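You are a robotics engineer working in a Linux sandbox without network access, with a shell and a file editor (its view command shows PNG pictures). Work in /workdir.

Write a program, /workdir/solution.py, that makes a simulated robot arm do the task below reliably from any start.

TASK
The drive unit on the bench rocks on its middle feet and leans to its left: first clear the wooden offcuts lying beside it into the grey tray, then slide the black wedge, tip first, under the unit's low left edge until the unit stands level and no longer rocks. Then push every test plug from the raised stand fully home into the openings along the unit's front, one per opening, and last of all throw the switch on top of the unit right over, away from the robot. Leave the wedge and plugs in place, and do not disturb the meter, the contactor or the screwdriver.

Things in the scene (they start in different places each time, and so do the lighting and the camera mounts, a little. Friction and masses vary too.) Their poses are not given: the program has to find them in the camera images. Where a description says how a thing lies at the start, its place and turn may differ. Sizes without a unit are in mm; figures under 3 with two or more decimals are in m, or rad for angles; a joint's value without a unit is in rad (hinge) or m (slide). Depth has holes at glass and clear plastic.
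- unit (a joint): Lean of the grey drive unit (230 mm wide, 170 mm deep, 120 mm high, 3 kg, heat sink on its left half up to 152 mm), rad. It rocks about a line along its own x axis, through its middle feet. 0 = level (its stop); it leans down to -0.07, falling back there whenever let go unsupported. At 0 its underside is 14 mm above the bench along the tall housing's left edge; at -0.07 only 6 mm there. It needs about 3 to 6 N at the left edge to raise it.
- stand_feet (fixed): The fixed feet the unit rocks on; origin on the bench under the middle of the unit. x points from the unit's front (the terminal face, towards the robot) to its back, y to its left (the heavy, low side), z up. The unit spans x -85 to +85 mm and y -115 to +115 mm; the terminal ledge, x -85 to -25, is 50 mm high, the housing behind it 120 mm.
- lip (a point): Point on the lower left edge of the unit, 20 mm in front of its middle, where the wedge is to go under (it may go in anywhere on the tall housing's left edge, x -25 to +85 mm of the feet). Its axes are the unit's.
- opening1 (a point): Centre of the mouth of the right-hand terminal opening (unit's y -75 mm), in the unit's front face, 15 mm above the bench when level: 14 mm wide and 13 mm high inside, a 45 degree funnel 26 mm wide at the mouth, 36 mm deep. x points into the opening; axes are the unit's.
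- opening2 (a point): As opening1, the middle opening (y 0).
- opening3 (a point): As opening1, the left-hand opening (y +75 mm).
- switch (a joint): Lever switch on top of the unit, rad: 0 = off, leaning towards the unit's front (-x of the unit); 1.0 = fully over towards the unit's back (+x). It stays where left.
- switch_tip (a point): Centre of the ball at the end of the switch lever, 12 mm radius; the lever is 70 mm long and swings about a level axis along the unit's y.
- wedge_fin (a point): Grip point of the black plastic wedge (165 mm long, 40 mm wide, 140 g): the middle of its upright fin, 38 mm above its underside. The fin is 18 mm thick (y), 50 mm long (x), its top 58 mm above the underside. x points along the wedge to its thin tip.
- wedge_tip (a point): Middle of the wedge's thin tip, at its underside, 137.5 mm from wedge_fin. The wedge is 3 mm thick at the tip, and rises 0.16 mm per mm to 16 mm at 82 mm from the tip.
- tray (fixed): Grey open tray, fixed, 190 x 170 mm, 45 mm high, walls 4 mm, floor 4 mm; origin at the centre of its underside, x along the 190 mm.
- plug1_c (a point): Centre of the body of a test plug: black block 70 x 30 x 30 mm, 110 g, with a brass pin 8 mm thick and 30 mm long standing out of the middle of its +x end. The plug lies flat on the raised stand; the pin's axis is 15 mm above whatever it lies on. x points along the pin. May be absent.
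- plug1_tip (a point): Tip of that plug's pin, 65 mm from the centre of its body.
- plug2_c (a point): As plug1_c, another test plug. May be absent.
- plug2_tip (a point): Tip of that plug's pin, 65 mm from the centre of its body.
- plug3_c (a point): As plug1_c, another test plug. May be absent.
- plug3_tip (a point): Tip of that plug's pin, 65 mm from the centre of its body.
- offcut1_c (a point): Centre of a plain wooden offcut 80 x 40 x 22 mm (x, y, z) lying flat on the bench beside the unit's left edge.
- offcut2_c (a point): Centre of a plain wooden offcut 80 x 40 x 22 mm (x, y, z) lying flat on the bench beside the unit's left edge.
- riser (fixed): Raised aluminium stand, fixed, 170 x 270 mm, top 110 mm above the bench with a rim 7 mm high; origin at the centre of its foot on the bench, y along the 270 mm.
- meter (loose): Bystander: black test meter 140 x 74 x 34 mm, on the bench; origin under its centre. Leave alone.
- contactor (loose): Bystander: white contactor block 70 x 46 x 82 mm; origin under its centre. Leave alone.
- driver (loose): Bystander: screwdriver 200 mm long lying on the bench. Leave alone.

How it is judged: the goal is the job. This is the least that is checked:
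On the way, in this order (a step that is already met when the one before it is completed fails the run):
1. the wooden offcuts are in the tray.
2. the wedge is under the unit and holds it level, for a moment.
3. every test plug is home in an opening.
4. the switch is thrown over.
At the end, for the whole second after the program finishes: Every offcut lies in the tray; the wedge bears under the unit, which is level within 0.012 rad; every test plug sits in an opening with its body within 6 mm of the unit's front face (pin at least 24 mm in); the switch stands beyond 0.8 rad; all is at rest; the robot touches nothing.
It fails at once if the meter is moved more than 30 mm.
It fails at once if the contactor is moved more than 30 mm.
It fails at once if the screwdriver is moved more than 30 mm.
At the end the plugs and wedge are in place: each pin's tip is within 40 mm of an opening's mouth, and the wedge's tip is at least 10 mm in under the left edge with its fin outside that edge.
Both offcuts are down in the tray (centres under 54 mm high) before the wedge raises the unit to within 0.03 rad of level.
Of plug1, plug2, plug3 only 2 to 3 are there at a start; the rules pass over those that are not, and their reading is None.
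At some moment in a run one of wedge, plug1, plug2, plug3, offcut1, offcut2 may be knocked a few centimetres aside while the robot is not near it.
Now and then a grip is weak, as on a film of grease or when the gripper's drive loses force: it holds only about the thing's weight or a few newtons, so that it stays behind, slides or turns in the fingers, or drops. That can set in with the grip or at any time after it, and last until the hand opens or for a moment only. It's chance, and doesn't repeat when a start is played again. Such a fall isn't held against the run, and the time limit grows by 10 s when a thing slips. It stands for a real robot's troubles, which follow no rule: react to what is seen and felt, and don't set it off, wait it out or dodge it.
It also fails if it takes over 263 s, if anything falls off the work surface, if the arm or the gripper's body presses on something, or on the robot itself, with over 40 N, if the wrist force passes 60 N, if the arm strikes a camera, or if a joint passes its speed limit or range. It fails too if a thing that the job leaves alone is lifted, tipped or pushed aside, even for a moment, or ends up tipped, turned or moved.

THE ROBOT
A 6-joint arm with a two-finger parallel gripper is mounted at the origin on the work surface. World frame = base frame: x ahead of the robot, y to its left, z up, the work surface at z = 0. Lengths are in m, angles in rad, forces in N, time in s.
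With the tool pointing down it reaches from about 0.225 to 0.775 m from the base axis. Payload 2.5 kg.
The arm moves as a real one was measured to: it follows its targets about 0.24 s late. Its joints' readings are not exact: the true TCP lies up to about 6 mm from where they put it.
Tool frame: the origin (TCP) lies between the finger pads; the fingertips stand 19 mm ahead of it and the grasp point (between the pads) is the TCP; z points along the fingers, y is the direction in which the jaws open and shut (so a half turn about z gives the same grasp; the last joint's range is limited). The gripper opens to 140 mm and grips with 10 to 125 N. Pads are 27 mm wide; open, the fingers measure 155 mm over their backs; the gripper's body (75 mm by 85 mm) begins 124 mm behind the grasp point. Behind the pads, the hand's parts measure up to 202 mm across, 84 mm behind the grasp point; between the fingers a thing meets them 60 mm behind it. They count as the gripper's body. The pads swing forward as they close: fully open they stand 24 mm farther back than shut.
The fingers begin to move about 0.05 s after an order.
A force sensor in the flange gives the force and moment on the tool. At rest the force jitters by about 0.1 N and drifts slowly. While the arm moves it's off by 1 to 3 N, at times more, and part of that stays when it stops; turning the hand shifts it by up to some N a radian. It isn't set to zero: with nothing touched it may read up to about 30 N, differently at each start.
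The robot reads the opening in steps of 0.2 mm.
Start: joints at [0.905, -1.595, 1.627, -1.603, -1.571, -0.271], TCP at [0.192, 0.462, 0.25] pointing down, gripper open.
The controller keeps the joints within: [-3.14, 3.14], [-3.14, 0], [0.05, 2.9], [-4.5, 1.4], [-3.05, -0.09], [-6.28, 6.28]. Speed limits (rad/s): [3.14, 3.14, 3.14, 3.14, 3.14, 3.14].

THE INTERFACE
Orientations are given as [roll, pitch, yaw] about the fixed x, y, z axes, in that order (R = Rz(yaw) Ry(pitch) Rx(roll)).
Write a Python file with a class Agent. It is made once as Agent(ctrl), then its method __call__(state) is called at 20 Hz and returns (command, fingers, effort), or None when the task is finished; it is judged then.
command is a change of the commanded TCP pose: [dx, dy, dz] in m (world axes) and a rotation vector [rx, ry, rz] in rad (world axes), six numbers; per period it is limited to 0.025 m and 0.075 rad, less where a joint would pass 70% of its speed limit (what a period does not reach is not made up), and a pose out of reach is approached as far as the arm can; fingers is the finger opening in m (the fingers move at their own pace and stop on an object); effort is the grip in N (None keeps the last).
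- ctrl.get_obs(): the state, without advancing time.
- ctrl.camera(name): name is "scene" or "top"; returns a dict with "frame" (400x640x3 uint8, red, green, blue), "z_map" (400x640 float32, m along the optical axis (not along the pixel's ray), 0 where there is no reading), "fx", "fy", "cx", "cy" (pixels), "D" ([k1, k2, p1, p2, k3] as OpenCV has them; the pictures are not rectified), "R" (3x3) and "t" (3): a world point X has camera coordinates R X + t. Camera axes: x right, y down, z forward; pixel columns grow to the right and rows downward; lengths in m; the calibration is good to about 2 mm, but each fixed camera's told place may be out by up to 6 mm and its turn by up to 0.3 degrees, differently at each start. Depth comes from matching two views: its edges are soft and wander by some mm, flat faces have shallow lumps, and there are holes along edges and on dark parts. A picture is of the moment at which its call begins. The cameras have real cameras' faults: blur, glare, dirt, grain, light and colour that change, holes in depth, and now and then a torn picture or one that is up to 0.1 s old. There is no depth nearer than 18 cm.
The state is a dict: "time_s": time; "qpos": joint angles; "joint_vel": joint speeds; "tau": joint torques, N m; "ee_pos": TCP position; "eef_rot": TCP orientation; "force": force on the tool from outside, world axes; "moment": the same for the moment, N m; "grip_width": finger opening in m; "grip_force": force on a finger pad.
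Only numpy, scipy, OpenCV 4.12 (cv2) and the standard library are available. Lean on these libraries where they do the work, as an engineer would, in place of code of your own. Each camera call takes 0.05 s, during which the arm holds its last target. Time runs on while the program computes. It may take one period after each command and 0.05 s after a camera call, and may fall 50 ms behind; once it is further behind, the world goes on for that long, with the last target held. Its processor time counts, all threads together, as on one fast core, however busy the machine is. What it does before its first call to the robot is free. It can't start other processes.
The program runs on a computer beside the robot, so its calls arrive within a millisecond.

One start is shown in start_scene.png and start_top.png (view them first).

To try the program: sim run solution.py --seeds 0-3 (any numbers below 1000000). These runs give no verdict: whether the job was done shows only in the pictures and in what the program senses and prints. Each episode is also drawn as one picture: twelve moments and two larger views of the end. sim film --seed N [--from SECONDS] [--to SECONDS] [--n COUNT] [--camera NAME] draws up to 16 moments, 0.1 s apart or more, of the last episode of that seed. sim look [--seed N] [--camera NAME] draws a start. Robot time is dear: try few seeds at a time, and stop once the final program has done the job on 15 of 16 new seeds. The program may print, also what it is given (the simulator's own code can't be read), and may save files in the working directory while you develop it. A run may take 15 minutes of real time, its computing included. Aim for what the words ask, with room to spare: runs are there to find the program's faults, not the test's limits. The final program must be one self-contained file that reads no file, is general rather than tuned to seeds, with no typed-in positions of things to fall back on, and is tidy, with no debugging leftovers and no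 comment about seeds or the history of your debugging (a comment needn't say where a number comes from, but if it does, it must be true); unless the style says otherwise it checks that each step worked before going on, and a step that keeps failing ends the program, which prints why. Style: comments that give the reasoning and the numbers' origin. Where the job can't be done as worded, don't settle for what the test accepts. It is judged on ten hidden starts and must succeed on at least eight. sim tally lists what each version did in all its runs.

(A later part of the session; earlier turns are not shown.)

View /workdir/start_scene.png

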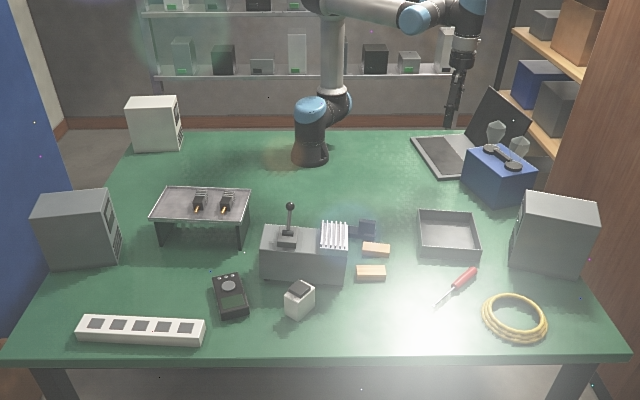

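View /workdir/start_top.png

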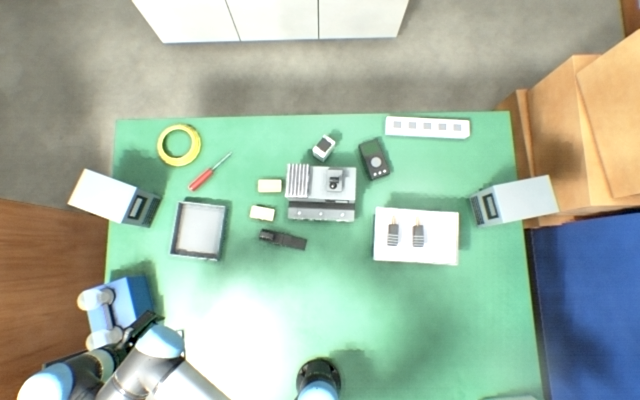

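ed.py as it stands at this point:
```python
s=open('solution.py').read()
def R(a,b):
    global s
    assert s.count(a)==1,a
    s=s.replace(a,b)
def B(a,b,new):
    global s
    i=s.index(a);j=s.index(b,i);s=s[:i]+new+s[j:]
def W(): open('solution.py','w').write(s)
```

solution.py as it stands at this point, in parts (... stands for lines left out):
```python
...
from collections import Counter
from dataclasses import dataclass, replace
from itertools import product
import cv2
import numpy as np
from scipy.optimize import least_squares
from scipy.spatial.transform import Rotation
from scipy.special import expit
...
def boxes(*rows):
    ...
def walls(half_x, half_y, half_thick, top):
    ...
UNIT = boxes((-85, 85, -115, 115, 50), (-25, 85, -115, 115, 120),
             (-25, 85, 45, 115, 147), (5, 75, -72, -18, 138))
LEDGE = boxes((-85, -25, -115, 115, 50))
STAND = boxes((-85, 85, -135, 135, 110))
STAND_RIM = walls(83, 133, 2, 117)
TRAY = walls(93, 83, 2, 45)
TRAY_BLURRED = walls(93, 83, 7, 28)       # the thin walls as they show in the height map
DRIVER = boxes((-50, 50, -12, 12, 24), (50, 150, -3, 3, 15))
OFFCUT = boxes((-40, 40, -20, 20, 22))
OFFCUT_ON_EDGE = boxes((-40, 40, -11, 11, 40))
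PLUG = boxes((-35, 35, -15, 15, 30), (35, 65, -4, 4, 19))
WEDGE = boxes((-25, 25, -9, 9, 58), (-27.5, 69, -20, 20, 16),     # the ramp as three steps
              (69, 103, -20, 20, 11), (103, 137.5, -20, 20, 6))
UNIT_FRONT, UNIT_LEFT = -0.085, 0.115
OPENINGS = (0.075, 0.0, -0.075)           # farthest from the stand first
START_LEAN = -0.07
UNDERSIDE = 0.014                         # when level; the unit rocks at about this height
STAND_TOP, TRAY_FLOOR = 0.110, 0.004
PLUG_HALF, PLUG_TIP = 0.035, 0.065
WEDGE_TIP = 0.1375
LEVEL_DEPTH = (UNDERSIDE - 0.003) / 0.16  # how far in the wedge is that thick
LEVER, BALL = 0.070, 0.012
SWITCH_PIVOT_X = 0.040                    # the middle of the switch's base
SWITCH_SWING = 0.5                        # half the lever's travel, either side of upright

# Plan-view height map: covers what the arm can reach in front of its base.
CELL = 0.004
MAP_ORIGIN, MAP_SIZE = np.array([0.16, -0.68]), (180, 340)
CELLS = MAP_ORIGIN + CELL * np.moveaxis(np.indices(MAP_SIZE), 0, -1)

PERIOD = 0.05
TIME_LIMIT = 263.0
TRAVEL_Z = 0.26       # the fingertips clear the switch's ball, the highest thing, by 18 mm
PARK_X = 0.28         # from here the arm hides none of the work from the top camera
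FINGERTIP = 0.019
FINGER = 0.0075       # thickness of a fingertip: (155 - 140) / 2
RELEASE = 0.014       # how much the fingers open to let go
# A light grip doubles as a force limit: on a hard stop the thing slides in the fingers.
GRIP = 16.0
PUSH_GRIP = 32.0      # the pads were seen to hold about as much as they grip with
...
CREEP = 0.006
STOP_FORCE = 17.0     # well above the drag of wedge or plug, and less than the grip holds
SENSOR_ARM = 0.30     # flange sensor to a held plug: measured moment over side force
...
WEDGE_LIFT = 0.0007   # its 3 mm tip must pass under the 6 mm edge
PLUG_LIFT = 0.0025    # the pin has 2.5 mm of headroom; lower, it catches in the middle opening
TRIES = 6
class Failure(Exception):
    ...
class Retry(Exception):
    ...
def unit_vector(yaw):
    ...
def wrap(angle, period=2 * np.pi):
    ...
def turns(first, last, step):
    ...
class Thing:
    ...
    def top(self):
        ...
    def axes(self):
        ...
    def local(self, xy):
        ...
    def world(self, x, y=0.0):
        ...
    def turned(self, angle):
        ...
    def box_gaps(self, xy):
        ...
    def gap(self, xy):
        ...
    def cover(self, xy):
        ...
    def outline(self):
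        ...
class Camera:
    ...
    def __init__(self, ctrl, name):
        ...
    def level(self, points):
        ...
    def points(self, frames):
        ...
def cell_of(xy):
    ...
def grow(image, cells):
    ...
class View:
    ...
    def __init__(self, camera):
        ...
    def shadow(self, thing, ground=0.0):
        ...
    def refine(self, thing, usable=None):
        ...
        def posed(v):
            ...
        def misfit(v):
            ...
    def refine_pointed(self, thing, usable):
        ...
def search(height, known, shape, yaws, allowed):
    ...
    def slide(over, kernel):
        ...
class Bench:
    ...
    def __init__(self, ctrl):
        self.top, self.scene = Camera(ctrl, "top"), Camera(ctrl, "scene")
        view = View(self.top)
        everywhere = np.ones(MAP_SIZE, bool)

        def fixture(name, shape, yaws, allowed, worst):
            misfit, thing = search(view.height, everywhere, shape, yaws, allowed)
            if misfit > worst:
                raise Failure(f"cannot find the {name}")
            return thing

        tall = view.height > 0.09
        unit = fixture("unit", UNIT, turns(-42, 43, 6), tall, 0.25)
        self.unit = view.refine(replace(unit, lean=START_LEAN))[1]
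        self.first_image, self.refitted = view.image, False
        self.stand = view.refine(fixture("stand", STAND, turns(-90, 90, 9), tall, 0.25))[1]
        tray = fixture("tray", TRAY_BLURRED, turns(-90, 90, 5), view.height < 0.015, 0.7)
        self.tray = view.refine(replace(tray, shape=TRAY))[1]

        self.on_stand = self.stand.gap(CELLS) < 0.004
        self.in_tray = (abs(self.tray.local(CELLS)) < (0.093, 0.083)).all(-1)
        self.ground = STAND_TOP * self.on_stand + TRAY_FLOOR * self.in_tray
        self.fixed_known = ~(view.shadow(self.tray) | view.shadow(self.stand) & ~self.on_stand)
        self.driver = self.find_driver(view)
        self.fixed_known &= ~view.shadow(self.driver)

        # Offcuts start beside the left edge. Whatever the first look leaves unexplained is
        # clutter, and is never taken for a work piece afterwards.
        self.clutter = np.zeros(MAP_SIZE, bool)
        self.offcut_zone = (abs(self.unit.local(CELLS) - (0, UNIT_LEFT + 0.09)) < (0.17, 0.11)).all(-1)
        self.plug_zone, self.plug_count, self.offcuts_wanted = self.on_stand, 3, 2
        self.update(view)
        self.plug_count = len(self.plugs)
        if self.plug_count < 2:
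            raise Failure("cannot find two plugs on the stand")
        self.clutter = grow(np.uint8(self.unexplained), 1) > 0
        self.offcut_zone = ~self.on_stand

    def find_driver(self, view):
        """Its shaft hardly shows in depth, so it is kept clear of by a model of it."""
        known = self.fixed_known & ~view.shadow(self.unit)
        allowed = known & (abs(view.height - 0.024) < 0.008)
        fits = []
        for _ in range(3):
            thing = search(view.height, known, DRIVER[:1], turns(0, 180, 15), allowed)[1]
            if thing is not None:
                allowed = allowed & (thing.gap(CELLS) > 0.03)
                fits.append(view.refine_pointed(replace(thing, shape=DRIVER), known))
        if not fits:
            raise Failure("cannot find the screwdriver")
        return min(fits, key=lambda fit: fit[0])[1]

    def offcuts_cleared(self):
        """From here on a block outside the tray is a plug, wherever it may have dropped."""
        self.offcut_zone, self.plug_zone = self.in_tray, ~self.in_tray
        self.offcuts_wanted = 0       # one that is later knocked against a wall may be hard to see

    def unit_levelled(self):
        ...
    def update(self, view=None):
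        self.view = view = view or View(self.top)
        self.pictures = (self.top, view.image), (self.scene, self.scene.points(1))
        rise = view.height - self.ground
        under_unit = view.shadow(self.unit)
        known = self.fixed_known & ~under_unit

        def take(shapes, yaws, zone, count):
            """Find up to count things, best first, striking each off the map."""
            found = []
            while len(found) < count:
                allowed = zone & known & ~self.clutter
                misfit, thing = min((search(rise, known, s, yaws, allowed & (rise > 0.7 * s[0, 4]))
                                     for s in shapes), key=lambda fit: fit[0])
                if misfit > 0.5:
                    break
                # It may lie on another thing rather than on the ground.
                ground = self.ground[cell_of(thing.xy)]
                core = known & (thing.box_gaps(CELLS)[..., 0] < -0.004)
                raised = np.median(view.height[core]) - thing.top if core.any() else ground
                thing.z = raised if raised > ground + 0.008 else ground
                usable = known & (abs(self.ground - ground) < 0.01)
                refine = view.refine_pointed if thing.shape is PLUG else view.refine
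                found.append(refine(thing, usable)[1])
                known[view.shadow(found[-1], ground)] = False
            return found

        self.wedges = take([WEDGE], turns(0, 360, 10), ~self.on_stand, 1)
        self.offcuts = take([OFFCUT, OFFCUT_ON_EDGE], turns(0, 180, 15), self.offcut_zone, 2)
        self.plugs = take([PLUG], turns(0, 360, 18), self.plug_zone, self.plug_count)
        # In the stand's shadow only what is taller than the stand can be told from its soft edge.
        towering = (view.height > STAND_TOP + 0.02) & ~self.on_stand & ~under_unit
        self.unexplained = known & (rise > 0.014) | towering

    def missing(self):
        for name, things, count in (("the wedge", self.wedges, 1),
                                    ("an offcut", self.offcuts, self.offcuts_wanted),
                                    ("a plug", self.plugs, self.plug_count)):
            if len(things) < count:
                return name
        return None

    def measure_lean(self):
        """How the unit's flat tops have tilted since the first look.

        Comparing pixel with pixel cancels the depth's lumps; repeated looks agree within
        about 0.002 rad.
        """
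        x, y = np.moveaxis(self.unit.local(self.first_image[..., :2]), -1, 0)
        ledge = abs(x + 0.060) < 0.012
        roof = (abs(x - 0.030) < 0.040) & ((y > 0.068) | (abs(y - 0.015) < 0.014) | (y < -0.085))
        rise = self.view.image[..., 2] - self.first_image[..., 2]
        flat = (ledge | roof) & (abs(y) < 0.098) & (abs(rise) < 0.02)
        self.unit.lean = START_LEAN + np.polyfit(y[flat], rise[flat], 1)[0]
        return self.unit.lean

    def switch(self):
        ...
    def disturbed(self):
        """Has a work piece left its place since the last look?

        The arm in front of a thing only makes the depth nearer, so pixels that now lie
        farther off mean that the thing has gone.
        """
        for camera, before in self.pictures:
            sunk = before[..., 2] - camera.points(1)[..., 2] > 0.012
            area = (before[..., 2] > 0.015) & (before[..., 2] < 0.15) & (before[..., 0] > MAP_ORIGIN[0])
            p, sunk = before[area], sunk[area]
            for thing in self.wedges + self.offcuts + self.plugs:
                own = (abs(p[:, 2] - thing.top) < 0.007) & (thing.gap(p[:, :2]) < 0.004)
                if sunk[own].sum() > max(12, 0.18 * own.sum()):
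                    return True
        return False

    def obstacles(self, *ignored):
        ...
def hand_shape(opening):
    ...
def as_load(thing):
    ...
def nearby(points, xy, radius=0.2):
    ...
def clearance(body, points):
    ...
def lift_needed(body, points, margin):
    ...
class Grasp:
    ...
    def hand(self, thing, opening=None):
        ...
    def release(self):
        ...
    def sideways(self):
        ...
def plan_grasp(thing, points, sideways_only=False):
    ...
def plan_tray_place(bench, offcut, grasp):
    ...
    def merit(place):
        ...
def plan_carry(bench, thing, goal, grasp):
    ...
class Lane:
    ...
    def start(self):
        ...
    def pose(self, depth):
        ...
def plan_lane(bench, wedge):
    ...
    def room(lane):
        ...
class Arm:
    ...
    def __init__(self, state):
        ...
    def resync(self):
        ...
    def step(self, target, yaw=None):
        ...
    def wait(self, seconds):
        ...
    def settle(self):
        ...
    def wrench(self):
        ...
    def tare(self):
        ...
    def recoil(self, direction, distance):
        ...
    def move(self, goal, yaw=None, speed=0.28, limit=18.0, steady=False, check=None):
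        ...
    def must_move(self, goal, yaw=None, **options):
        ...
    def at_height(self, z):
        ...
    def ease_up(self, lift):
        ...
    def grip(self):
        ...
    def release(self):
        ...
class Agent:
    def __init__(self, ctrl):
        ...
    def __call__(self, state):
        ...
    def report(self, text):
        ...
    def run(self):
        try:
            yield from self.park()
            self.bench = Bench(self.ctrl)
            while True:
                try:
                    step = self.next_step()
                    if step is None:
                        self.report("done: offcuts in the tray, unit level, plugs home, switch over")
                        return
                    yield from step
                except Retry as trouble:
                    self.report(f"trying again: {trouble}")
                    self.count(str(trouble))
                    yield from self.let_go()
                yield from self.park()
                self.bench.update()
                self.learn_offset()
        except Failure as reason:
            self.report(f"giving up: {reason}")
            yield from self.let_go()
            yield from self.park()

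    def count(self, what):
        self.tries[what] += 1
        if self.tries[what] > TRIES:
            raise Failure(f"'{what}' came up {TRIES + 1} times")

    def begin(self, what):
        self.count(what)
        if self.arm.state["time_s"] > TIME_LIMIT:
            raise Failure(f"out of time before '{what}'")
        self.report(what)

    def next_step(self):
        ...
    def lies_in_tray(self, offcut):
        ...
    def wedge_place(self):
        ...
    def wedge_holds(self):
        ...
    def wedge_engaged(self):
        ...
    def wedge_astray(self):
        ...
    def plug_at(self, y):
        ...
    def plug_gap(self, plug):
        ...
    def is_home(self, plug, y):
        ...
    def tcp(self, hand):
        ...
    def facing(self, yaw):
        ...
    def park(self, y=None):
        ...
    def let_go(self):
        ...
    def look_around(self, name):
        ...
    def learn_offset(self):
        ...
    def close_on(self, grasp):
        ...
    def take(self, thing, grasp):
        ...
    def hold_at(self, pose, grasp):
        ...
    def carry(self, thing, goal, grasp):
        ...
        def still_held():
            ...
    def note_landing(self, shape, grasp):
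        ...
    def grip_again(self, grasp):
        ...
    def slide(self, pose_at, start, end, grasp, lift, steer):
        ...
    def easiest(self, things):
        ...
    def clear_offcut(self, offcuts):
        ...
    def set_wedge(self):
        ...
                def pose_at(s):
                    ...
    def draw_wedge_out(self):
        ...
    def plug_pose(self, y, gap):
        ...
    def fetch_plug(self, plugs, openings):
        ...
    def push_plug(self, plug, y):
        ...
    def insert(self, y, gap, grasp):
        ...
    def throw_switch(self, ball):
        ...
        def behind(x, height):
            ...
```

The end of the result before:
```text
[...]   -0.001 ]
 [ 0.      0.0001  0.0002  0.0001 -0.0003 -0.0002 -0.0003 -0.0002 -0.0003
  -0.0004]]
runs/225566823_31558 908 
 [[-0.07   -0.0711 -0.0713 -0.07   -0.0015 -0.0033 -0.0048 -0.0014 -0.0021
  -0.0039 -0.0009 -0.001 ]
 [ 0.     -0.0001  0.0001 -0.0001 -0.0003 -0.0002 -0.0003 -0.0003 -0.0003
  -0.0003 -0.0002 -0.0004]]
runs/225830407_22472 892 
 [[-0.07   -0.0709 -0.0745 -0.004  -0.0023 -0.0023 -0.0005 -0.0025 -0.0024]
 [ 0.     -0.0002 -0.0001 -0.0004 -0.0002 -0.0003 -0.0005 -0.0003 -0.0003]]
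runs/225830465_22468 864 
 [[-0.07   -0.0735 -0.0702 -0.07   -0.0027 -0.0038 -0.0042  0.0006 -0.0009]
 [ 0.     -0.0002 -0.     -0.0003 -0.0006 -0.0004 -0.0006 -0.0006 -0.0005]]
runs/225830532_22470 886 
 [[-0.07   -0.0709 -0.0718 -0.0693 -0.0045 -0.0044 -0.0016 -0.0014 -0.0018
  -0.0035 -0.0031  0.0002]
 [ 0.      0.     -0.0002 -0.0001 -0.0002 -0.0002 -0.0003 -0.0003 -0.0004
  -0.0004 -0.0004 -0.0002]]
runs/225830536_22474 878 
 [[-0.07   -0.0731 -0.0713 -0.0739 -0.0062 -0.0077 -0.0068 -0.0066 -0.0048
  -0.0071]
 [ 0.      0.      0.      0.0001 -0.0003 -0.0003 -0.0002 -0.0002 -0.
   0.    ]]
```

```bash
cd /workdir; python3 - <<'E'
from ed import *
R("self.first_image, self.refitted = view.image, False","self.leaning_images, self.refitted = [], False")
R('''        self.unexplained = known & (rise > 0.014) | towering
''','''        self.unexplained = known & (rise > 0.014) | towering
        if self.plug_zone is self.on_stand:       # the offcuts are not yet cleared
            self.plug_count = max(self.plug_count, len(self.plugs))
            self.leaning_images.append(view.image)
''')
R('''        self.plugs = take([PLUG], turns(0, 360, 18), self.plug_zone, self.plug_count)
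''','''        self.plugs = take([PLUG], turns(0, 360, 18), self.plug_zone,
                          self.plug_count if self.cleared else 3)
''')
R("if self.plug_zone is self.on_stand:       # the offcuts are not yet cleared","if not self.cleared:")
B("        self.plug_zone, self.plug_count, self.offcuts_wanted","    def find_driver",'''        self.plug_zone, self.plug_count, self.cleared = self.on_stand, 2, False
        self.update(view)
        if self.missing():
            raise Retry(f"cannot find {self.missing()}")
        self.clutter = (grow(np.uint8(self.unexplained), 1) > 0) & ~self.on_stand
        self.offcut_zone = ~self.on_stand

''')
R('''        self.offcut_zone, self.plug_zone = self.in_tray, ~self.in_tray
        self.offcuts_wanted = 0       # one that is later knocked against a wall may be hard to see
''','''        self.offcut_zone, self.plug_zone, self.cleared = self.in_tray, ~self.in_tray, True
''')
R('''    def missing(self):
''','''    def missing(self):
        # A cleared offcut that is knocked against the tray's wall may be hidden, and that is fine.
''')
R("self.offcuts, self.offcuts_wanted)","self.offcuts, 0 if self.cleared else 2)")
R('raise Failure(f"cannot find the {name}")','raise Retry(f"cannot find the {name}")')
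R('raise Failure("cannot find the screwdriver")','raise Retry("cannot find the screwdriver")')
R("tilted since the first look.","tilted since the looks at it leaning.")
R("        x, y = np.moveaxis(self.unit.local(self.first_image[..., :2]), -1, 0)","        before = np.mean(self.leaning_images, 0)\n        x, y = np.moveaxis(self.unit.local(before[..., :2]), -1, 0)")
R("self.first_image[..., 2]","before[..., 2]")
R('''            self.bench = Bench(self.ctrl)
            while True:
                try:
''','''            while True:
                try:
                    self.look()
''')
R('''                yield from self.park()
                self.bench.update()
                self.learn_offset()
''','''                yield from self.park()
''')
R('''    def count(self, what):''','''    def look(self):
        if self.bench is None:
            self.bench = Bench(self.ctrl)
        else:
            self.bench.update()
            self.learn_offset()

    def count(self, what):''')
R('''        if self.arm.state["time_s"] > TIME_LIMIT:
            raise Failure(f"out of time before '{what}'")
''','')
R("TIME_LIMIT = 263.0\n","")
W()
E
sed -n 215,900p solution.py; awk 'length>110' solution.py | wc -l
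```

```text
        self.height = np.maximum(np.where(height < -0.5, grow(height, 1), height), 0)

    def shadow(self, thing, ground=0.0):
        """Cells at height ground that the thing covers or hides, its soft edge included."""
        mask = np.zeros(MAP_SIZE, np.uint8)
        for x0, x1, y0, y1, top in thing.shape:
            foot = thing.xy + np.array(list(product((x0, x1), (y0, y1)))) @ thing.axes
            head = foot - thing.lean * top * thing.axes[1] - self.eye[:2]
            head = self.eye[:2] + head * (self.eye[2] - ground) / (self.eye[2] - thing.z - top)
            corners = np.transpose(cell_of(np.vstack([foot, head]))[::-1]).astype(np.int32)
            cv2.fillConvexPoly(mask, cv2.convexHull(np.ascontiguousarray(corners)), 1)
        return grow(mask, 2) > 0

    def refine(self, thing, usable=None):
        """Fit a thing's pose to the depth pixels around it; returns (misfit, Thing).

        The shape is cut into layers and each pixel's ray is followed through them, so
        that side faces and hidden ground do not pull the fit aside.
        """
        top = thing.shape[:, 4].max()
        span = abs(thing.shape[:, :4]).max() * 1.5 + 0.02
        p = self.points[(abs(self.points[:, :2] - thing.xy) < span).all(1)]
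        # The same pixels serve both ways round, so that the two misfits can be compared.
        near = np.minimum(thing.gap(p[:, :2]), thing.turned(np.pi).gap(p[:, :2])) < 0.014
        p = p[near & (p[:, 2] < thing.top + 0.015)]
        if usable is not None:
            p = p[usable[cell_of(p[:, :2])]]
        if len(p) < 30:
            return np.inf, thing
        slope = (p[:, :2] - self.eye[:2]) / (p[:, 2:] - self.eye[2])
        levels = np.unique(np.r_[thing.shape[:, 4], np.arange(0, top - 0.005, max(0.012, top / 5))])
        mids, steps = (levels[1:] + levels[:-1])[::-1] / 2, np.diff(levels)[::-1]
        cuts = self.eye[:2] + slope * (thing.z + mids - self.eye[2])[:, None, None]
        present = (thing.shape[:, 4] > mids[:, None])[:, None, :]

        def posed(v):
            return replace(thing, xy=thing.xy + v[:2], yaw=thing.yaw + v[2])

        def misfit(v):
            t = posed(v)
            cover = t.cover(cuts + t.lean * (mids[:, None, None] - UNDERSIDE) * t.axes[1])
            cover = np.maximum.accumulate((cover * present).max(-1))
            tilt = t.lean * t.local(p[:, :2])[:, 1] * cover[-1]
            return thing.z + v[3] + steps @ cover + tilt - p[:, 2]

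        fit = least_squares(misfit, np.zeros(4), x_scale=(0.004, 0.004, 0.06, 0.004), loss="soft_l1",
                            f_scale=0.004, max_nfev=12, xtol=1e-3, ftol=1e-3)
        return float(np.mean(abs(fit.fun))), posed(fit.x)

    def refine_pointed(self, thing, usable):
        """As refine, for a thing whose thin end may point either way."""
        return min((self.refine(thing.turned(a), usable) for a in (0, np.pi)), key=lambda f: f[0])


def search(height, known, shape, yaws, allowed):
    """Slide a shape's origin over the allowed cells of a height map; returns (misfit, Thing).

    The misfit is the squared error over the shape and a rim around it, as a share of the
    shape's own squared height: 0 is a perfect match, 1 is bare bench.
    """
    if not allowed.any():
        return np.inf, None
    half = int(np.hypot(abs(shape[:, :2]).max(), abs(shape[:, 2:4]).max()) / CELL) + 4
    patch = CELL * (np.moveaxis(np.indices((2 * half + 1,) * 2), 0, -1) - half)
    crop = tuple(slice(max(i.min() - half, 0), i.max() + half + 1) for i in np.nonzero(allowed))
    # Square roots keep a thing's low parts from being outweighed by its tall ones.
    image = np.sqrt(np.clip(height[crop] - 0.003, 0, 1.5 * shape[:, 4].max())) * known[crop]

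    def slide(over, kernel):
        return cv2.filter2D(np.float32(over), -1, np.float32(kernel), borderType=cv2.BORDER_CONSTANT)

    best = np.inf, None
    for yaw in yaws:
        thing = Thing(shape, np.zeros(2), yaw)
        model = np.sqrt(np.maximum((thing.cover(patch) * shape[:, 4]).max(-1) - 0.003, 0))
        # A hidden cell costs 0.3 of what a bare one does.
        error = 1 + (slide(image ** 2, thing.gap(patch) < 0.010) - 2 * slide(image, model)
                     - 0.7 * slide(~known[crop], model ** 2)) / (model ** 2).sum()
        error[~allowed[crop]] = np.inf
        cell = np.unravel_index(error.argmin(), error.shape)
        if error[cell] < best[0]:
            best = error[cell], Thing(shape, CELLS[crop][cell], yaw)
    return best


class Bench:
    """What lies where, in the top camera's version of the world frame."""

    def __init__(self, ctrl):
        self.top, self.scene = Camera(ctrl, "top"), Camera(ctrl, "scene")
        view = View(self.top)
        everywhere = np.ones(MAP_SIZE, bool)

        def fixture(name, shape, yaws, allowed, worst):
            misfit, thing = search(view.height, everywhere, shape, yaws, allowed)
            if misfit > worst:
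                raise Retry(f"cannot find the {name}")
            return thing

        tall = view.height > 0.09
        unit = fixture("unit", UNIT, turns(-42, 43, 6), tall, 0.25)
        self.unit = view.refine(replace(unit, lean=START_LEAN))[1]
        self.leaning_images, self.refitted = [], False
        self.stand = view.refine(fixture("stand", STAND, turns(-90, 90, 9), tall, 0.25))[1]
        tray = fixture("tray", TRAY_BLURRED, turns(-90, 90, 5), view.height < 0.015, 0.7)
        self.tray = view.refine(replace(tray, shape=TRAY))[1]

        self.on_stand = self.stand.gap(CELLS) < 0.004
        self.in_tray = (abs(self.tray.local(CELLS)) < (0.093, 0.083)).all(-1)
        self.ground = STAND_TOP * self.on_stand + TRAY_FLOOR * self.in_tray
        self.fixed_known = ~(view.shadow(self.tray) | view.shadow(self.stand) & ~self.on_stand)
        self.driver = self.find_driver(view)
        self.fixed_known &= ~view.shadow(self.driver)

        # Offcuts start beside the left edge. Whatever the first look leaves unexplained is
        # clutter, and is never taken for a work piece afterwards.
        self.clutter = np.zeros(MAP_SIZE, bool)
        self.offcut_zone = (abs(self.unit.local(CELLS) - (0, UNIT_LEFT + 0.09)) < (0.17, 0.11)).all(-1)
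        self.plug_zone, self.plug_count, self.cleared = self.on_stand, 2, False
        self.update(view)
        if self.missing():
            raise Retry(f"cannot find {self.missing()}")
        self.clutter = (grow(np.uint8(self.unexplained), 1) > 0) & ~self.on_stand
        self.offcut_zone = ~self.on_stand

    def find_driver(self, view):
        """Its shaft hardly shows in depth, so it is kept clear of by a model of it."""
        known = self.fixed_known & ~view.shadow(self.unit)
        allowed = known & (abs(view.height - 0.024) < 0.008)
        fits = []
        for _ in range(3):
            thing = search(view.height, known, DRIVER[:1], turns(0, 180, 15), allowed)[1]
            if thing is not None:
                allowed = allowed & (thing.gap(CELLS) > 0.03)
                fits.append(view.refine_pointed(replace(thing, shape=DRIVER), known))
        if not fits:
            raise Retry("cannot find the screwdriver")
        return min(fits, key=lambda fit: fit[0])[1]

    def offcuts_cleared(self):
        """From here on a block outside the tray is a plug, wherever it may have dropped."""
        self.offcut_zone, self.plug_zone, self.cleared = self.in_tray, ~self.in_tray, True

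    def unit_levelled(self):
        """Fit the unit once more, before plugs crowd it: upright it is placed twice as well."""
        if not self.refitted:
            self.unit, self.refitted = self.view.refine(self.unit)[1], True

    def update(self, view=None):
        self.view = view = view or View(self.top)
        self.pictures = (self.top, view.image), (self.scene, self.scene.points(1))
        rise = view.height - self.ground
        under_unit = view.shadow(self.unit)
        known = self.fixed_known & ~under_unit

        def take(shapes, yaws, zone, count):
            """Find up to count things, best first, striking each off the map."""
            found = []
            while len(found) < count:
                allowed = zone & known & ~self.clutter
                misfit, thing = min((search(rise, known, s, yaws, allowed & (rise > 0.7 * s[0, 4]))
                                     for s in shapes), key=lambda fit: fit[0])
                if misfit > 0.5:
                    break
                # It may lie on another thing rather than on the ground.
                ground = self.ground[cell_of(thing.xy)]
                core = known & (thing.box_gaps(CELLS)[..., 0] < -0.004)
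                raised = np.median(view.height[core]) - thing.top if core.any() else ground
                thing.z = raised if raised > ground + 0.008 else ground
                usable = known & (abs(self.ground - ground) < 0.01)
                refine = view.refine_pointed if thing.shape is PLUG else view.refine
                found.append(refine(thing, usable)[1])
                known[view.shadow(found[-1], ground)] = False
            return found

        self.wedges = take([WEDGE], turns(0, 360, 10), ~self.on_stand, 1)
        self.offcuts = take([OFFCUT, OFFCUT_ON_EDGE], turns(0, 180, 15), self.offcut_zone, 2)
        self.plugs = take([PLUG], turns(0, 360, 18), self.plug_zone,
                          self.plug_count if self.cleared else 3)
        # In the stand's shadow only what is taller than the stand can be told from its soft edge.
        towering = (view.height > STAND_TOP + 0.02) & ~self.on_stand & ~under_unit
        self.unexplained = known & (rise > 0.014) | towering
        if not self.cleared:
            self.plug_count = max(self.plug_count, len(self.plugs))
            self.leaning_images.append(view.image)

    def missing(self):
        # A cleared offcut that is knocked against the tray's wall may be hidden, and that is fine.
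        for name, things, count in (("the wedge", self.wedges, 1),
                                    ("an offcut", self.offcuts, 0 if self.cleared else 2),
                                    ("a plug", self.plugs, self.plug_count)):
            if len(things) < count:
                return name
        return None

    def measure_lean(self):
        """How the unit's flat tops have tilted since the looks at it leaning.

        Comparing pixel with pixel cancels the depth's lumps; repeated looks agree within
        about 0.002 rad.
        """
        before = np.mean(self.leaning_images, 0)
        x, y = np.moveaxis(self.unit.local(before[..., :2]), -1, 0)
        ledge = abs(x + 0.060) < 0.012
        roof = (abs(x - 0.030) < 0.040) & ((y > 0.068) | (abs(y - 0.015) < 0.014) | (y < -0.085))
        rise = self.view.image[..., 2] - before[..., 2]
        flat = (ledge | roof) & (abs(y) < 0.098) & (abs(rise) < 0.02)
        self.unit.lean = START_LEAN + np.polyfit(y[flat], rise[flat], 1)[0]
        return self.unit.lean

    def switch(self):
        """The switch's angle and its ball's centre (x, y in the unit's frame, z)."""
        p = self.view.points
        p = p[(p[:, 2] > 0.175) & (p[:, 2] < 0.25)]
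        p = p[self.unit.gap(p[:, :2]) < 0.01]
        if len(p) < 5:
            raise Retry("cannot see the switch")
        cap = p[p[:, 2] > np.sort(p[:, 2])[-3] - BALL]
        x, y = self.unit.local(cap[:, :2].mean(0))
        angle = SWITCH_SWING + np.arcsin(np.clip((x - SWITCH_PIVOT_X) / LEVER, -1, 1))
        # The pixels of a ball's cap lie on average 2/3 of its radius above its centre.
        return angle, np.array([x, y, cap[:, 2].mean() - 2 / 3 * BALL])

    def disturbed(self):
        """Has a work piece left its place since the last look?

        The arm in front of a thing only makes the depth nearer, so pixels that now lie
        farther off mean that the thing has gone.
        """
        for camera, before in self.pictures:
            sunk = before[..., 2] - camera.points(1)[..., 2] > 0.012
            area = (before[..., 2] > 0.015) & (before[..., 2] < 0.15) & (before[..., 0] > MAP_ORIGIN[0])
            p, sunk = before[area], sunk[area]
            for thing in self.wedges + self.offcuts + self.plugs:
                own = (abs(p[:, 2] - thing.top) < 0.007) & (thing.gap(p[:, :2]) < 0.004)
                if sunk[own].sum() > max(12, 0.18 * own.sum()):
                    return True
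        return False

    def obstacles(self, *ignored):
        """Points (x, y, top) of everything that stands on the bench."""
        things = [self.unit, self.stand, replace(self.stand, shape=STAND_RIM), self.tray, self.driver]
        things += self.wedges + self.offcuts + self.plugs
        clutter = np.c_[CELLS[self.unexplained], self.view.height[self.unexplained]]
        return np.vstack([t.outline() for t in things if t not in ignored] + [clutter])


# -------------------------------------------------------------------------- planning

def hand_shape(opening):
    """The hand as boxes like a shape's, but ending in each box's underside above the TCP.

    Pads, finger stubs, links, knuckles, body and wrist: from the task's figures and from
    pictures of the hand at several openings.
    """
    half = opening / 2
    rows = [(0.014, half + FINGER, -FINGERTIP), (0.014, half + 0.016, 0.015),
            (0.020, half + 0.032, 0.042), (0.020, 0.066, 0.095),
            (0.040, 0.045, 0.124), (0.060, 0.060, 0.200)]
    return np.array([(-x, x, -y, y, z) for x, y, z in rows])


def as_load(thing):
    """A thing's boxes in the form of hand_shape's."""
    return replace(thing, shape=thing.shape * (1, 1, 1, 1, 0))


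def nearby(points, xy, radius=0.2):
    return points[(abs(points[:, :2] - xy) < radius).all(1)]


def clearance(body, points):
    """Sideways room between a hand or a load and the obstacles that reach up to it."""
    points = nearby(points, body.xy)
    reach = points[:, 2:] > body.z + body.shape[:, 4] - 0.003
    return np.min(body.box_gaps(points[:, :2]), where=reach, initial=0.1)


def lift_needed(body, points, margin):
    """How much higher a hand or a load must be to top the obstacles within margin of it."""
    points = nearby(points, body.xy)
    close = body.box_gaps(points[:, :2]) < margin
    return np.max(points[:, 2:] - body.z - body.shape[:, 4], where=close, initial=-1.0)


@dataclass
class Grasp:
    """How the hand sits on a thing: shift along it, turn against it, height above its base."""
    shift: float
    turn: float
    height: float
    width: float
    opening: float

    def hand(self, thing, opening=None):
        return Thing(hand_shape(opening or self.opening), thing.world(self.shift),
                     thing.yaw + self.turn, thing.z + self.height)

    @property
    def release(self):
        return self.width + RELEASE

    @property
    def sideways(self):
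        return abs(wrap(self.turn, np.pi)) < 0.1


def plan_grasp(thing, points, sideways_only=False):
    """The grasp with most room for error, both inside and outside the fingers: (room, Grasp)."""
< truncated lines 310-335 >
...(clearance(as_load(place), points), clearance(grasp.hand(place, grasp.release), points))
        x, y = abs(tray.local(place.xy))
        return min(room, 0.016) + 0.15 * min(x, 0.035) - 0.02 * y - 0.001 * abs(place.yaw - offcut.yaw)

    places = [Thing(offcut.shape, tray.world(x, y), offcut.yaw + wrap(tray.yaw + a - offcut.yaw, np.pi), TRAY_FLOOR)
              for x, y, a in product((-0.05, -0.035, 0, 0.035, 0.05), (-0.04, -0.02, 0, 0.02, 0.04), (0, np.pi / 2))]
    place = max(places, key=merit)
    # With no room on the floor it is let go just above what is in the way.
    place.z += max(0, *(lift_needed(b, points, 0.005) for b in (as_load(place), grasp.hand(place, grasp.release))))
    return place


def plan_carry(bench, thing, goal, grasp):
    """The lowest way to carry a thing, so that a drop does no harm: the poses to pass through.

    The ways tried are the straight one and those round a corner square to the unit.
    """
    unit, points = bench.unit, bench.obstacles(thing)
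    keep_off = np.vstack([unit.outline(), bench.driver.outline()])
    (x0, y0), (x1, y1) = unit.local(thing.xy), unit.local(goal.xy)
    goal = replace(goal, yaw=thing.yaw + wrap(goal.yaw - thing.yaw))
    corners = [(x0, y1), (x1, y0), (x0, y1 + 0.04), (min(x0, x1) - 0.06, (y0 + y1) / 2),
               unit.local(goal.world(-0.06))]
    routes = [[thing, goal]]
    routes += [[thing, replace(thing, xy=unit.world(*c), yaw=yaw), goal]
               for c, yaw in product(corners, (thing.yaw, goal.yaw))]
    plans = []
    for route in routes:
        z, length, risky = max(thing.z, goal.z), 0.0, False
        for a, b in zip(route, route[1:]):
            leg = np.linalg.norm(b.xy - a.xy) + 0.1 * abs(b.yaw - a.yaw)
            length += leg + 0.1
            for s in np.linspace(0, 1, int(leg / 0.02) + 2):
                pose = Thing(thing.shape, a.xy + s * (b.xy - a.xy), a.yaw + s * (b.yaw - a.yaw))
                z = max(z, lift_needed(as_load(pose), points, 0.011),
                        lift_needed(grasp.hand(pose, grasp.width), points, 0.011))
                risky = risky or lift_needed(as_load(pose), keep_off, 0.005) > 0
        plans.append((z + 0.1 * length + 0.1 * risky, z + 0.015, route))
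    _, z, route = min(plans, key=lambda plan: plan[0])
    return [replace(pose, z=z) for pose in route]


@dataclass
class Lane:
    """The wedge's way in: its tip crosses the left edge squarely at the unit's x = entry.

    Where the screwdriver or the tray leaves no room behind it, the wedge starts askew and
    swings square about its tip while that is between 10 and 45 mm in.
    """
    unit: Thing
    entry: float
    skew: float

    @property
    def start(self):
        # 24 mm clears the leaning heat sink; askew, one corner of the tip leads.
        return -0.024 - 0.028 * abs(np.sin(self.skew))

    def pose(self, depth):
        yaw = self.unit.yaw - np.pi / 2 + np.interp(depth, (0.010, 0.045), (self.skew, 0))
        tip = self.unit.world(self.entry, UNIT_LEFT - depth)
        return Thing(WEDGE, tip - WEDGE_TIP * unit_vector(yaw), yaw)


def plan_lane(bench, wedge):
    # Only the tall housing stands clear of the bench; the ledge is in the way like anything else.
    points = np.vstack([bench.obstacles(wedge, bench.unit), replace(bench.unit, shape=LEDGE).outline()])
    hand = Grasp(0.0, 0.0, 0.042, 0.018, 0.05).hand

    def room(lane):
        poses = [lane.pose(depth) for depth in np.linspace(lane.start, 0.05, 9)]
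        return min(min(clearance(as_load(p), points), clearance(hand(p), points)) for p in poses)

    lanes = [Lane(bench.unit, entry, skew) for entry, skew in product((0.025, 0.012, 0.038, 0.05), turns(-30, 51, 10))]
    lane = max(lanes, key=lambda c: min(room(c), 0.022) - 0.01 * abs(c.skew))
    if room(lane) < 0.006:
        raise Failure("no room to slide the wedge in without touching something")
    return lane


# ---------------------------------------------------------------------------- moving

class Arm:
    """Moves of the downward-pointing hand, as generators that yield one command a period."""

    def __init__(self, state):
        self.state = state
        self.fingers, self.effort = state["grip_width"], GRIP
        self.yaw = state["eef_rot"][2]
        self.resync()

    def resync(self):
        """Commands are increments and can be clipped; at rest the reading is the target."""
        self.target = np.array(self.state["ee_pos"])
        self.rotation = Rotation.from_euler("xyz", self.state["eef_rot"])

    def step(self, target, yaw=None):
        self.yaw = self.yaw if yaw is None else yaw
        rotation = Rotation.from_euler("xyz", (np.pi, 0, self.yaw))
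        shift = target - self.target
        shift *= min(1, 0.024 / max(np.linalg.norm(shift), 1e-9))
        turn = (rotation * self.rotation.inv()).as_rotvec()
        self.target, self.rotation = self.target + shift, rotation
        yield np.r_[shift, turn], self.fingers, self.effort

    def wait(self, seconds):
        for _ in range(round(seconds / PERIOD)):
            yield from self.step(self.target)

    def settle(self):
        """Wait in free air until the arm has caught up with its target."""
        for _ in range(18):
            if np.linalg.norm(self.state["ee_pos"] - self.target) < 0.0005:
                return
            yield from self.step(self.target)
        self.resync()

    def wrench(self):
        return np.array([self.state["force"], self.state["moment"]])

    def tare(self):
        samples = []
        for _ in range(4):
            yield from self.step(self.target)
            samples.append(self.wrench())
        return np.mean(samples, 0)

    def recoil(self, direction, distance):
        """Pull the target back behind the lagging arm, which stops it soonest."""
        goal = self.state["ee_pos"] - distance * direction
        while np.linalg.norm(goal - self.target) > 1e-6:
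            yield from self.step(goal)

    def move(self, goal, yaw=None, speed=0.28, limit=18.0, steady=False, check=None):
        """A straight move; False if it was cut short by a force above limit.

        The default limit is well above the sensor's error in motion. Top speed and turn
        rate keep the joints under the 70% at which commands are clipped.
        """
        start, yaw0, zero = self.target, self.yaw, np.array(self.state["force"])
        way = np.asarray(goal) - start
        turn = 0.0 if yaw is None else yaw - yaw0
        length = np.linalg.norm(way)
        if steady:
            progress = np.linspace(0, 1, int(length / speed / PERIOD) + 2)[1:]
        else:
            # Speed ramps up and down at 1 m/s^2; a turn counts as 0.25 m a radian.
            size = max(length, 0.25 * abs(turn), 1e-4)
            ramp = min(speed, np.sqrt(size))
            count = int((size / ramp + ramp) / PERIOD) + 1
            t = (np.arange(count) + 0.5) * PERIOD
            pace = np.minimum(np.minimum(t, t[::-1]), ramp)
            progress = np.cumsum(pace) / pace.sum()
        for s in progress:
            yield from self.step(start + s * way, yaw0 + s * turn)
            if np.linalg.norm(self.state["force"] - zero) > limit:
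                yield from self.recoil(way / max(length, 1e-9), 0.004)
                return False
            if check:
                check()
        return True

    def must_move(self, goal, yaw=None, **options):
        if not (yield from self.move(goal, yaw, **options)):
            raise Retry("the hand met something on its way")

    def at_height(self, z):
        return np.r_[self.target[:2], z]

    def ease_up(self, lift):
        """Closing fingers press a thing on its support; take that load off before guarding a move."""
        yield from self.step(self.target + (0, 0, lift))
        yield from self.wait(0.2)

    def grip(self):
        """Shut the fingers and wait until they stand still."""
        self.fingers = 0.0
        yield from self.wait(0.15)
        for _ in range(20):
            width = self.state["grip_width"]
            yield from self.wait(0.1)
            if abs(self.state["grip_width"] - width) < 0.0005:
                return

    def release(self):
        """Open by RELEASE, gently at first: fingers that spring open kick the thing askew."""
        width = self.state["grip_width"]
        for extra in (-0.001, 0.0, 0.0005, 0.001, 0.0015, 0.002, 0.003, 0.005, 0.009, RELEASE):
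            self.fingers = max(width + extra, 0.001)
            yield from self.wait(PERIOD)
        yield from self.wait(0.1)


# --------------------------------------------------------------------------- the job

class Agent:
    def __init__(self, ctrl):
        self.ctrl = ctrl
        self.arm = self.bench = None
        self.tries = Counter()
        # Arm readings minus camera coordinates, learnt from where things land. The
        # camera's and the arm's errors are each up to 6 mm.
        self.offset, self.offset_variance = np.zeros(2), np.eye(2) * 0.005 ** 2
        self.landed = None
        self.aimed = False
        self.wedge_stopped = self.switch_stopped = False
        self.plug_stops = Counter()
        self.script = self.run()

    def __call__(self, state):
        if self.arm is None:
            self.arm = Arm(state)
        self.arm.state = state
        return next(self.script, None)

    def report(self, text):
        print(f"{self.arm.state['time_s']:6.1f} s  {text}")

    def run(self):
        try:
            yield from self.park()
            while True:
                try:
                    self.look()
                    step = self.next_step()
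                    if step is None:
                        self.report("done: offcuts in the tray, unit level, plugs home, switch over")
                        return
                    yield from step
                except Retry as trouble:
                    self.report(f"trying again: {trouble}")
                    self.count(str(trouble))
                    yield from self.let_go()
                yield from self.park()
        except Failure as reason:
            self.report(f"giving up: {reason}")
            yield from self.let_go()
            yield from self.park()

    def look(self):
        if self.bench is None:
            self.bench = Bench(self.ctrl)
        else:
            self.bench.update()
            self.learn_offset()

    def count(self, what):
        self.tries[what] += 1
        if self.tries[what] > TRIES:
            raise Failure(f"'{what}' came up {TRIES + 1} times")

    def begin(self, what):
        self.count(what)
        self.report(what)

    def next_step(self):
        """The first step, in the task's order, that the last look shows is still to do."""
        bench = self.bench
        if bench.missing():
            return self.look_around(bench.missing())
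        outside = [o for o in bench.offcuts if not self.lies_in_tray(o)]
        if outside:
            return self.clear_offcut(outside)
        bench.offcuts_cleared()
        if not self.wedge_holds():
            return self.draw_wedge_out() if self.wedge_astray() else self.set_wedge()
        bench.unit_levelled()
        slots = {y: self.plug_at(y) for y in OPENINGS}
        for y, plug in slots.items():
            if plug is not None and not self.is_home(plug, y):
                return self.push_plug(plug, y)
        spare = [p for p in bench.plugs if p not in slots.values()]
        if spare:
            return self.fetch_plug(spare, [y for y in OPENINGS if slots[y] is None])
        # The lever blurs into the ball, so that on its stop the angle reads only about 0.87.
        angle, ball = bench.switch()
        self.report(f"switch at {angle:.2f} rad")
        return None if self.switch_stopped and angle > 0.7 else self.throw_switch(ball)

    # ---- what counts as done

    def lies_in_tray(self, offcut):
        """Flat on the floor with its centre inside, or wholly inside and on the other offcut."""
        flat = offcut.z <= TRAY_FLOOR
        points = offcut.xy if flat else offcut.outline()[:, :2]
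        return offcut.z < 0.032 and (abs(self.bench.tray.local(points)) < (0.093, 0.083)).all()

    def wedge_place(self):
        """Where the wedge's tip is along the left edge, how far in, and the wedge's skew."""
        unit, wedge = self.bench.unit, self.bench.wedges[0]
        x, y = unit.local(wedge.world(WEDGE_TIP))
        return x, UNIT_LEFT - y, wrap(wedge.yaw - unit.yaw + np.pi / 2)

    def wedge_holds(self):
        """Within the 0.012 rad allowed by some margin; by more if the unit's stop was not felt."""
        if not self.wedge_engaged():
            return False
        lean = self.bench.measure_lean()
        depth = self.wedge_place()[1]
        self.report(f"wedge {1000 * depth:.0f} mm in, lean {lean:.3f} rad")
        return depth > 0.6 * LEVEL_DEPTH and lean > (-0.009 if self.wedge_stopped else -0.003)

    def wedge_engaged(self):
        entry, depth, skew = self.wedge_place()
        return -0.01 < depth < 0.11 and -0.03 < entry < 0.09 and abs(skew) < 1

    def wedge_astray(self):
        """Knocked under the unit at a place or an angle from which pushing on would not serve."""
        _, depth, skew = self.wedge_place()
        under = self.bench.unit.gap(self.bench.wedges[0].world(WEDGE_TIP)) < 0
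        return under and (not self.wedge_engaged() or depth > 0.03 and abs(skew) > 0.5)

    def plug_at(self, y):
        """The plug that lies in, or lined up before, the opening at y."""
        unit = self.bench.unit
        for plug in self.bench.plugs:
            x, side = unit.local(plug.world(PLUG_TIP))
            if (abs(side - y) < 0.02 and -0.07 < x - UNIT_FRONT < 0.045 and plug.z < 0.01
                    and abs(wrap(plug.yaw - unit.yaw)) < 0.4):
                return plug
        return None

    def plug_gap(self, plug):
        return UNIT_FRONT - self.bench.unit.local(plug.world(PLUG_HALF))[0]

    def is_home(self, plug, y):
        """The stop must have been felt; the camera, good to 2 or 3 mm, confirms which stop it was."""
        gap = self.plug_gap(plug)
        if gap > 0.010:
            self.plug_stops[y] = 0
        self.report(f"plug at y {1000 * y:.0f}: {1000 * gap:.1f} mm from the face")
        return self.plug_stops[y] >= (1 if gap < 0.005 else 2)

    # ---- shared moves

    def tcp(self, hand):
        return np.r_[hand.xy + self.offset, hand.z]

    def facing(self, yaw):
        """Of a grasp's two equal hand turns, the one nearer the middle of the last joint's range."""
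        return wrap(yaw - 0.5, np.pi) + 0.5

    def park(self, y=None):
        arm = self.arm
        yield from arm.move(arm.at_height(TRAVEL_Z), limit=30)
        y = np.clip(arm.target[1], -0.2, 0.2) if y is None else y
        yield from arm.move((PARK_X, y, TRAVEL_Z), limit=30)
        yield from arm.settle()

    def let_go(self):
        if self.arm.fingers == 0:
            yield from self.arm.release()
6
```

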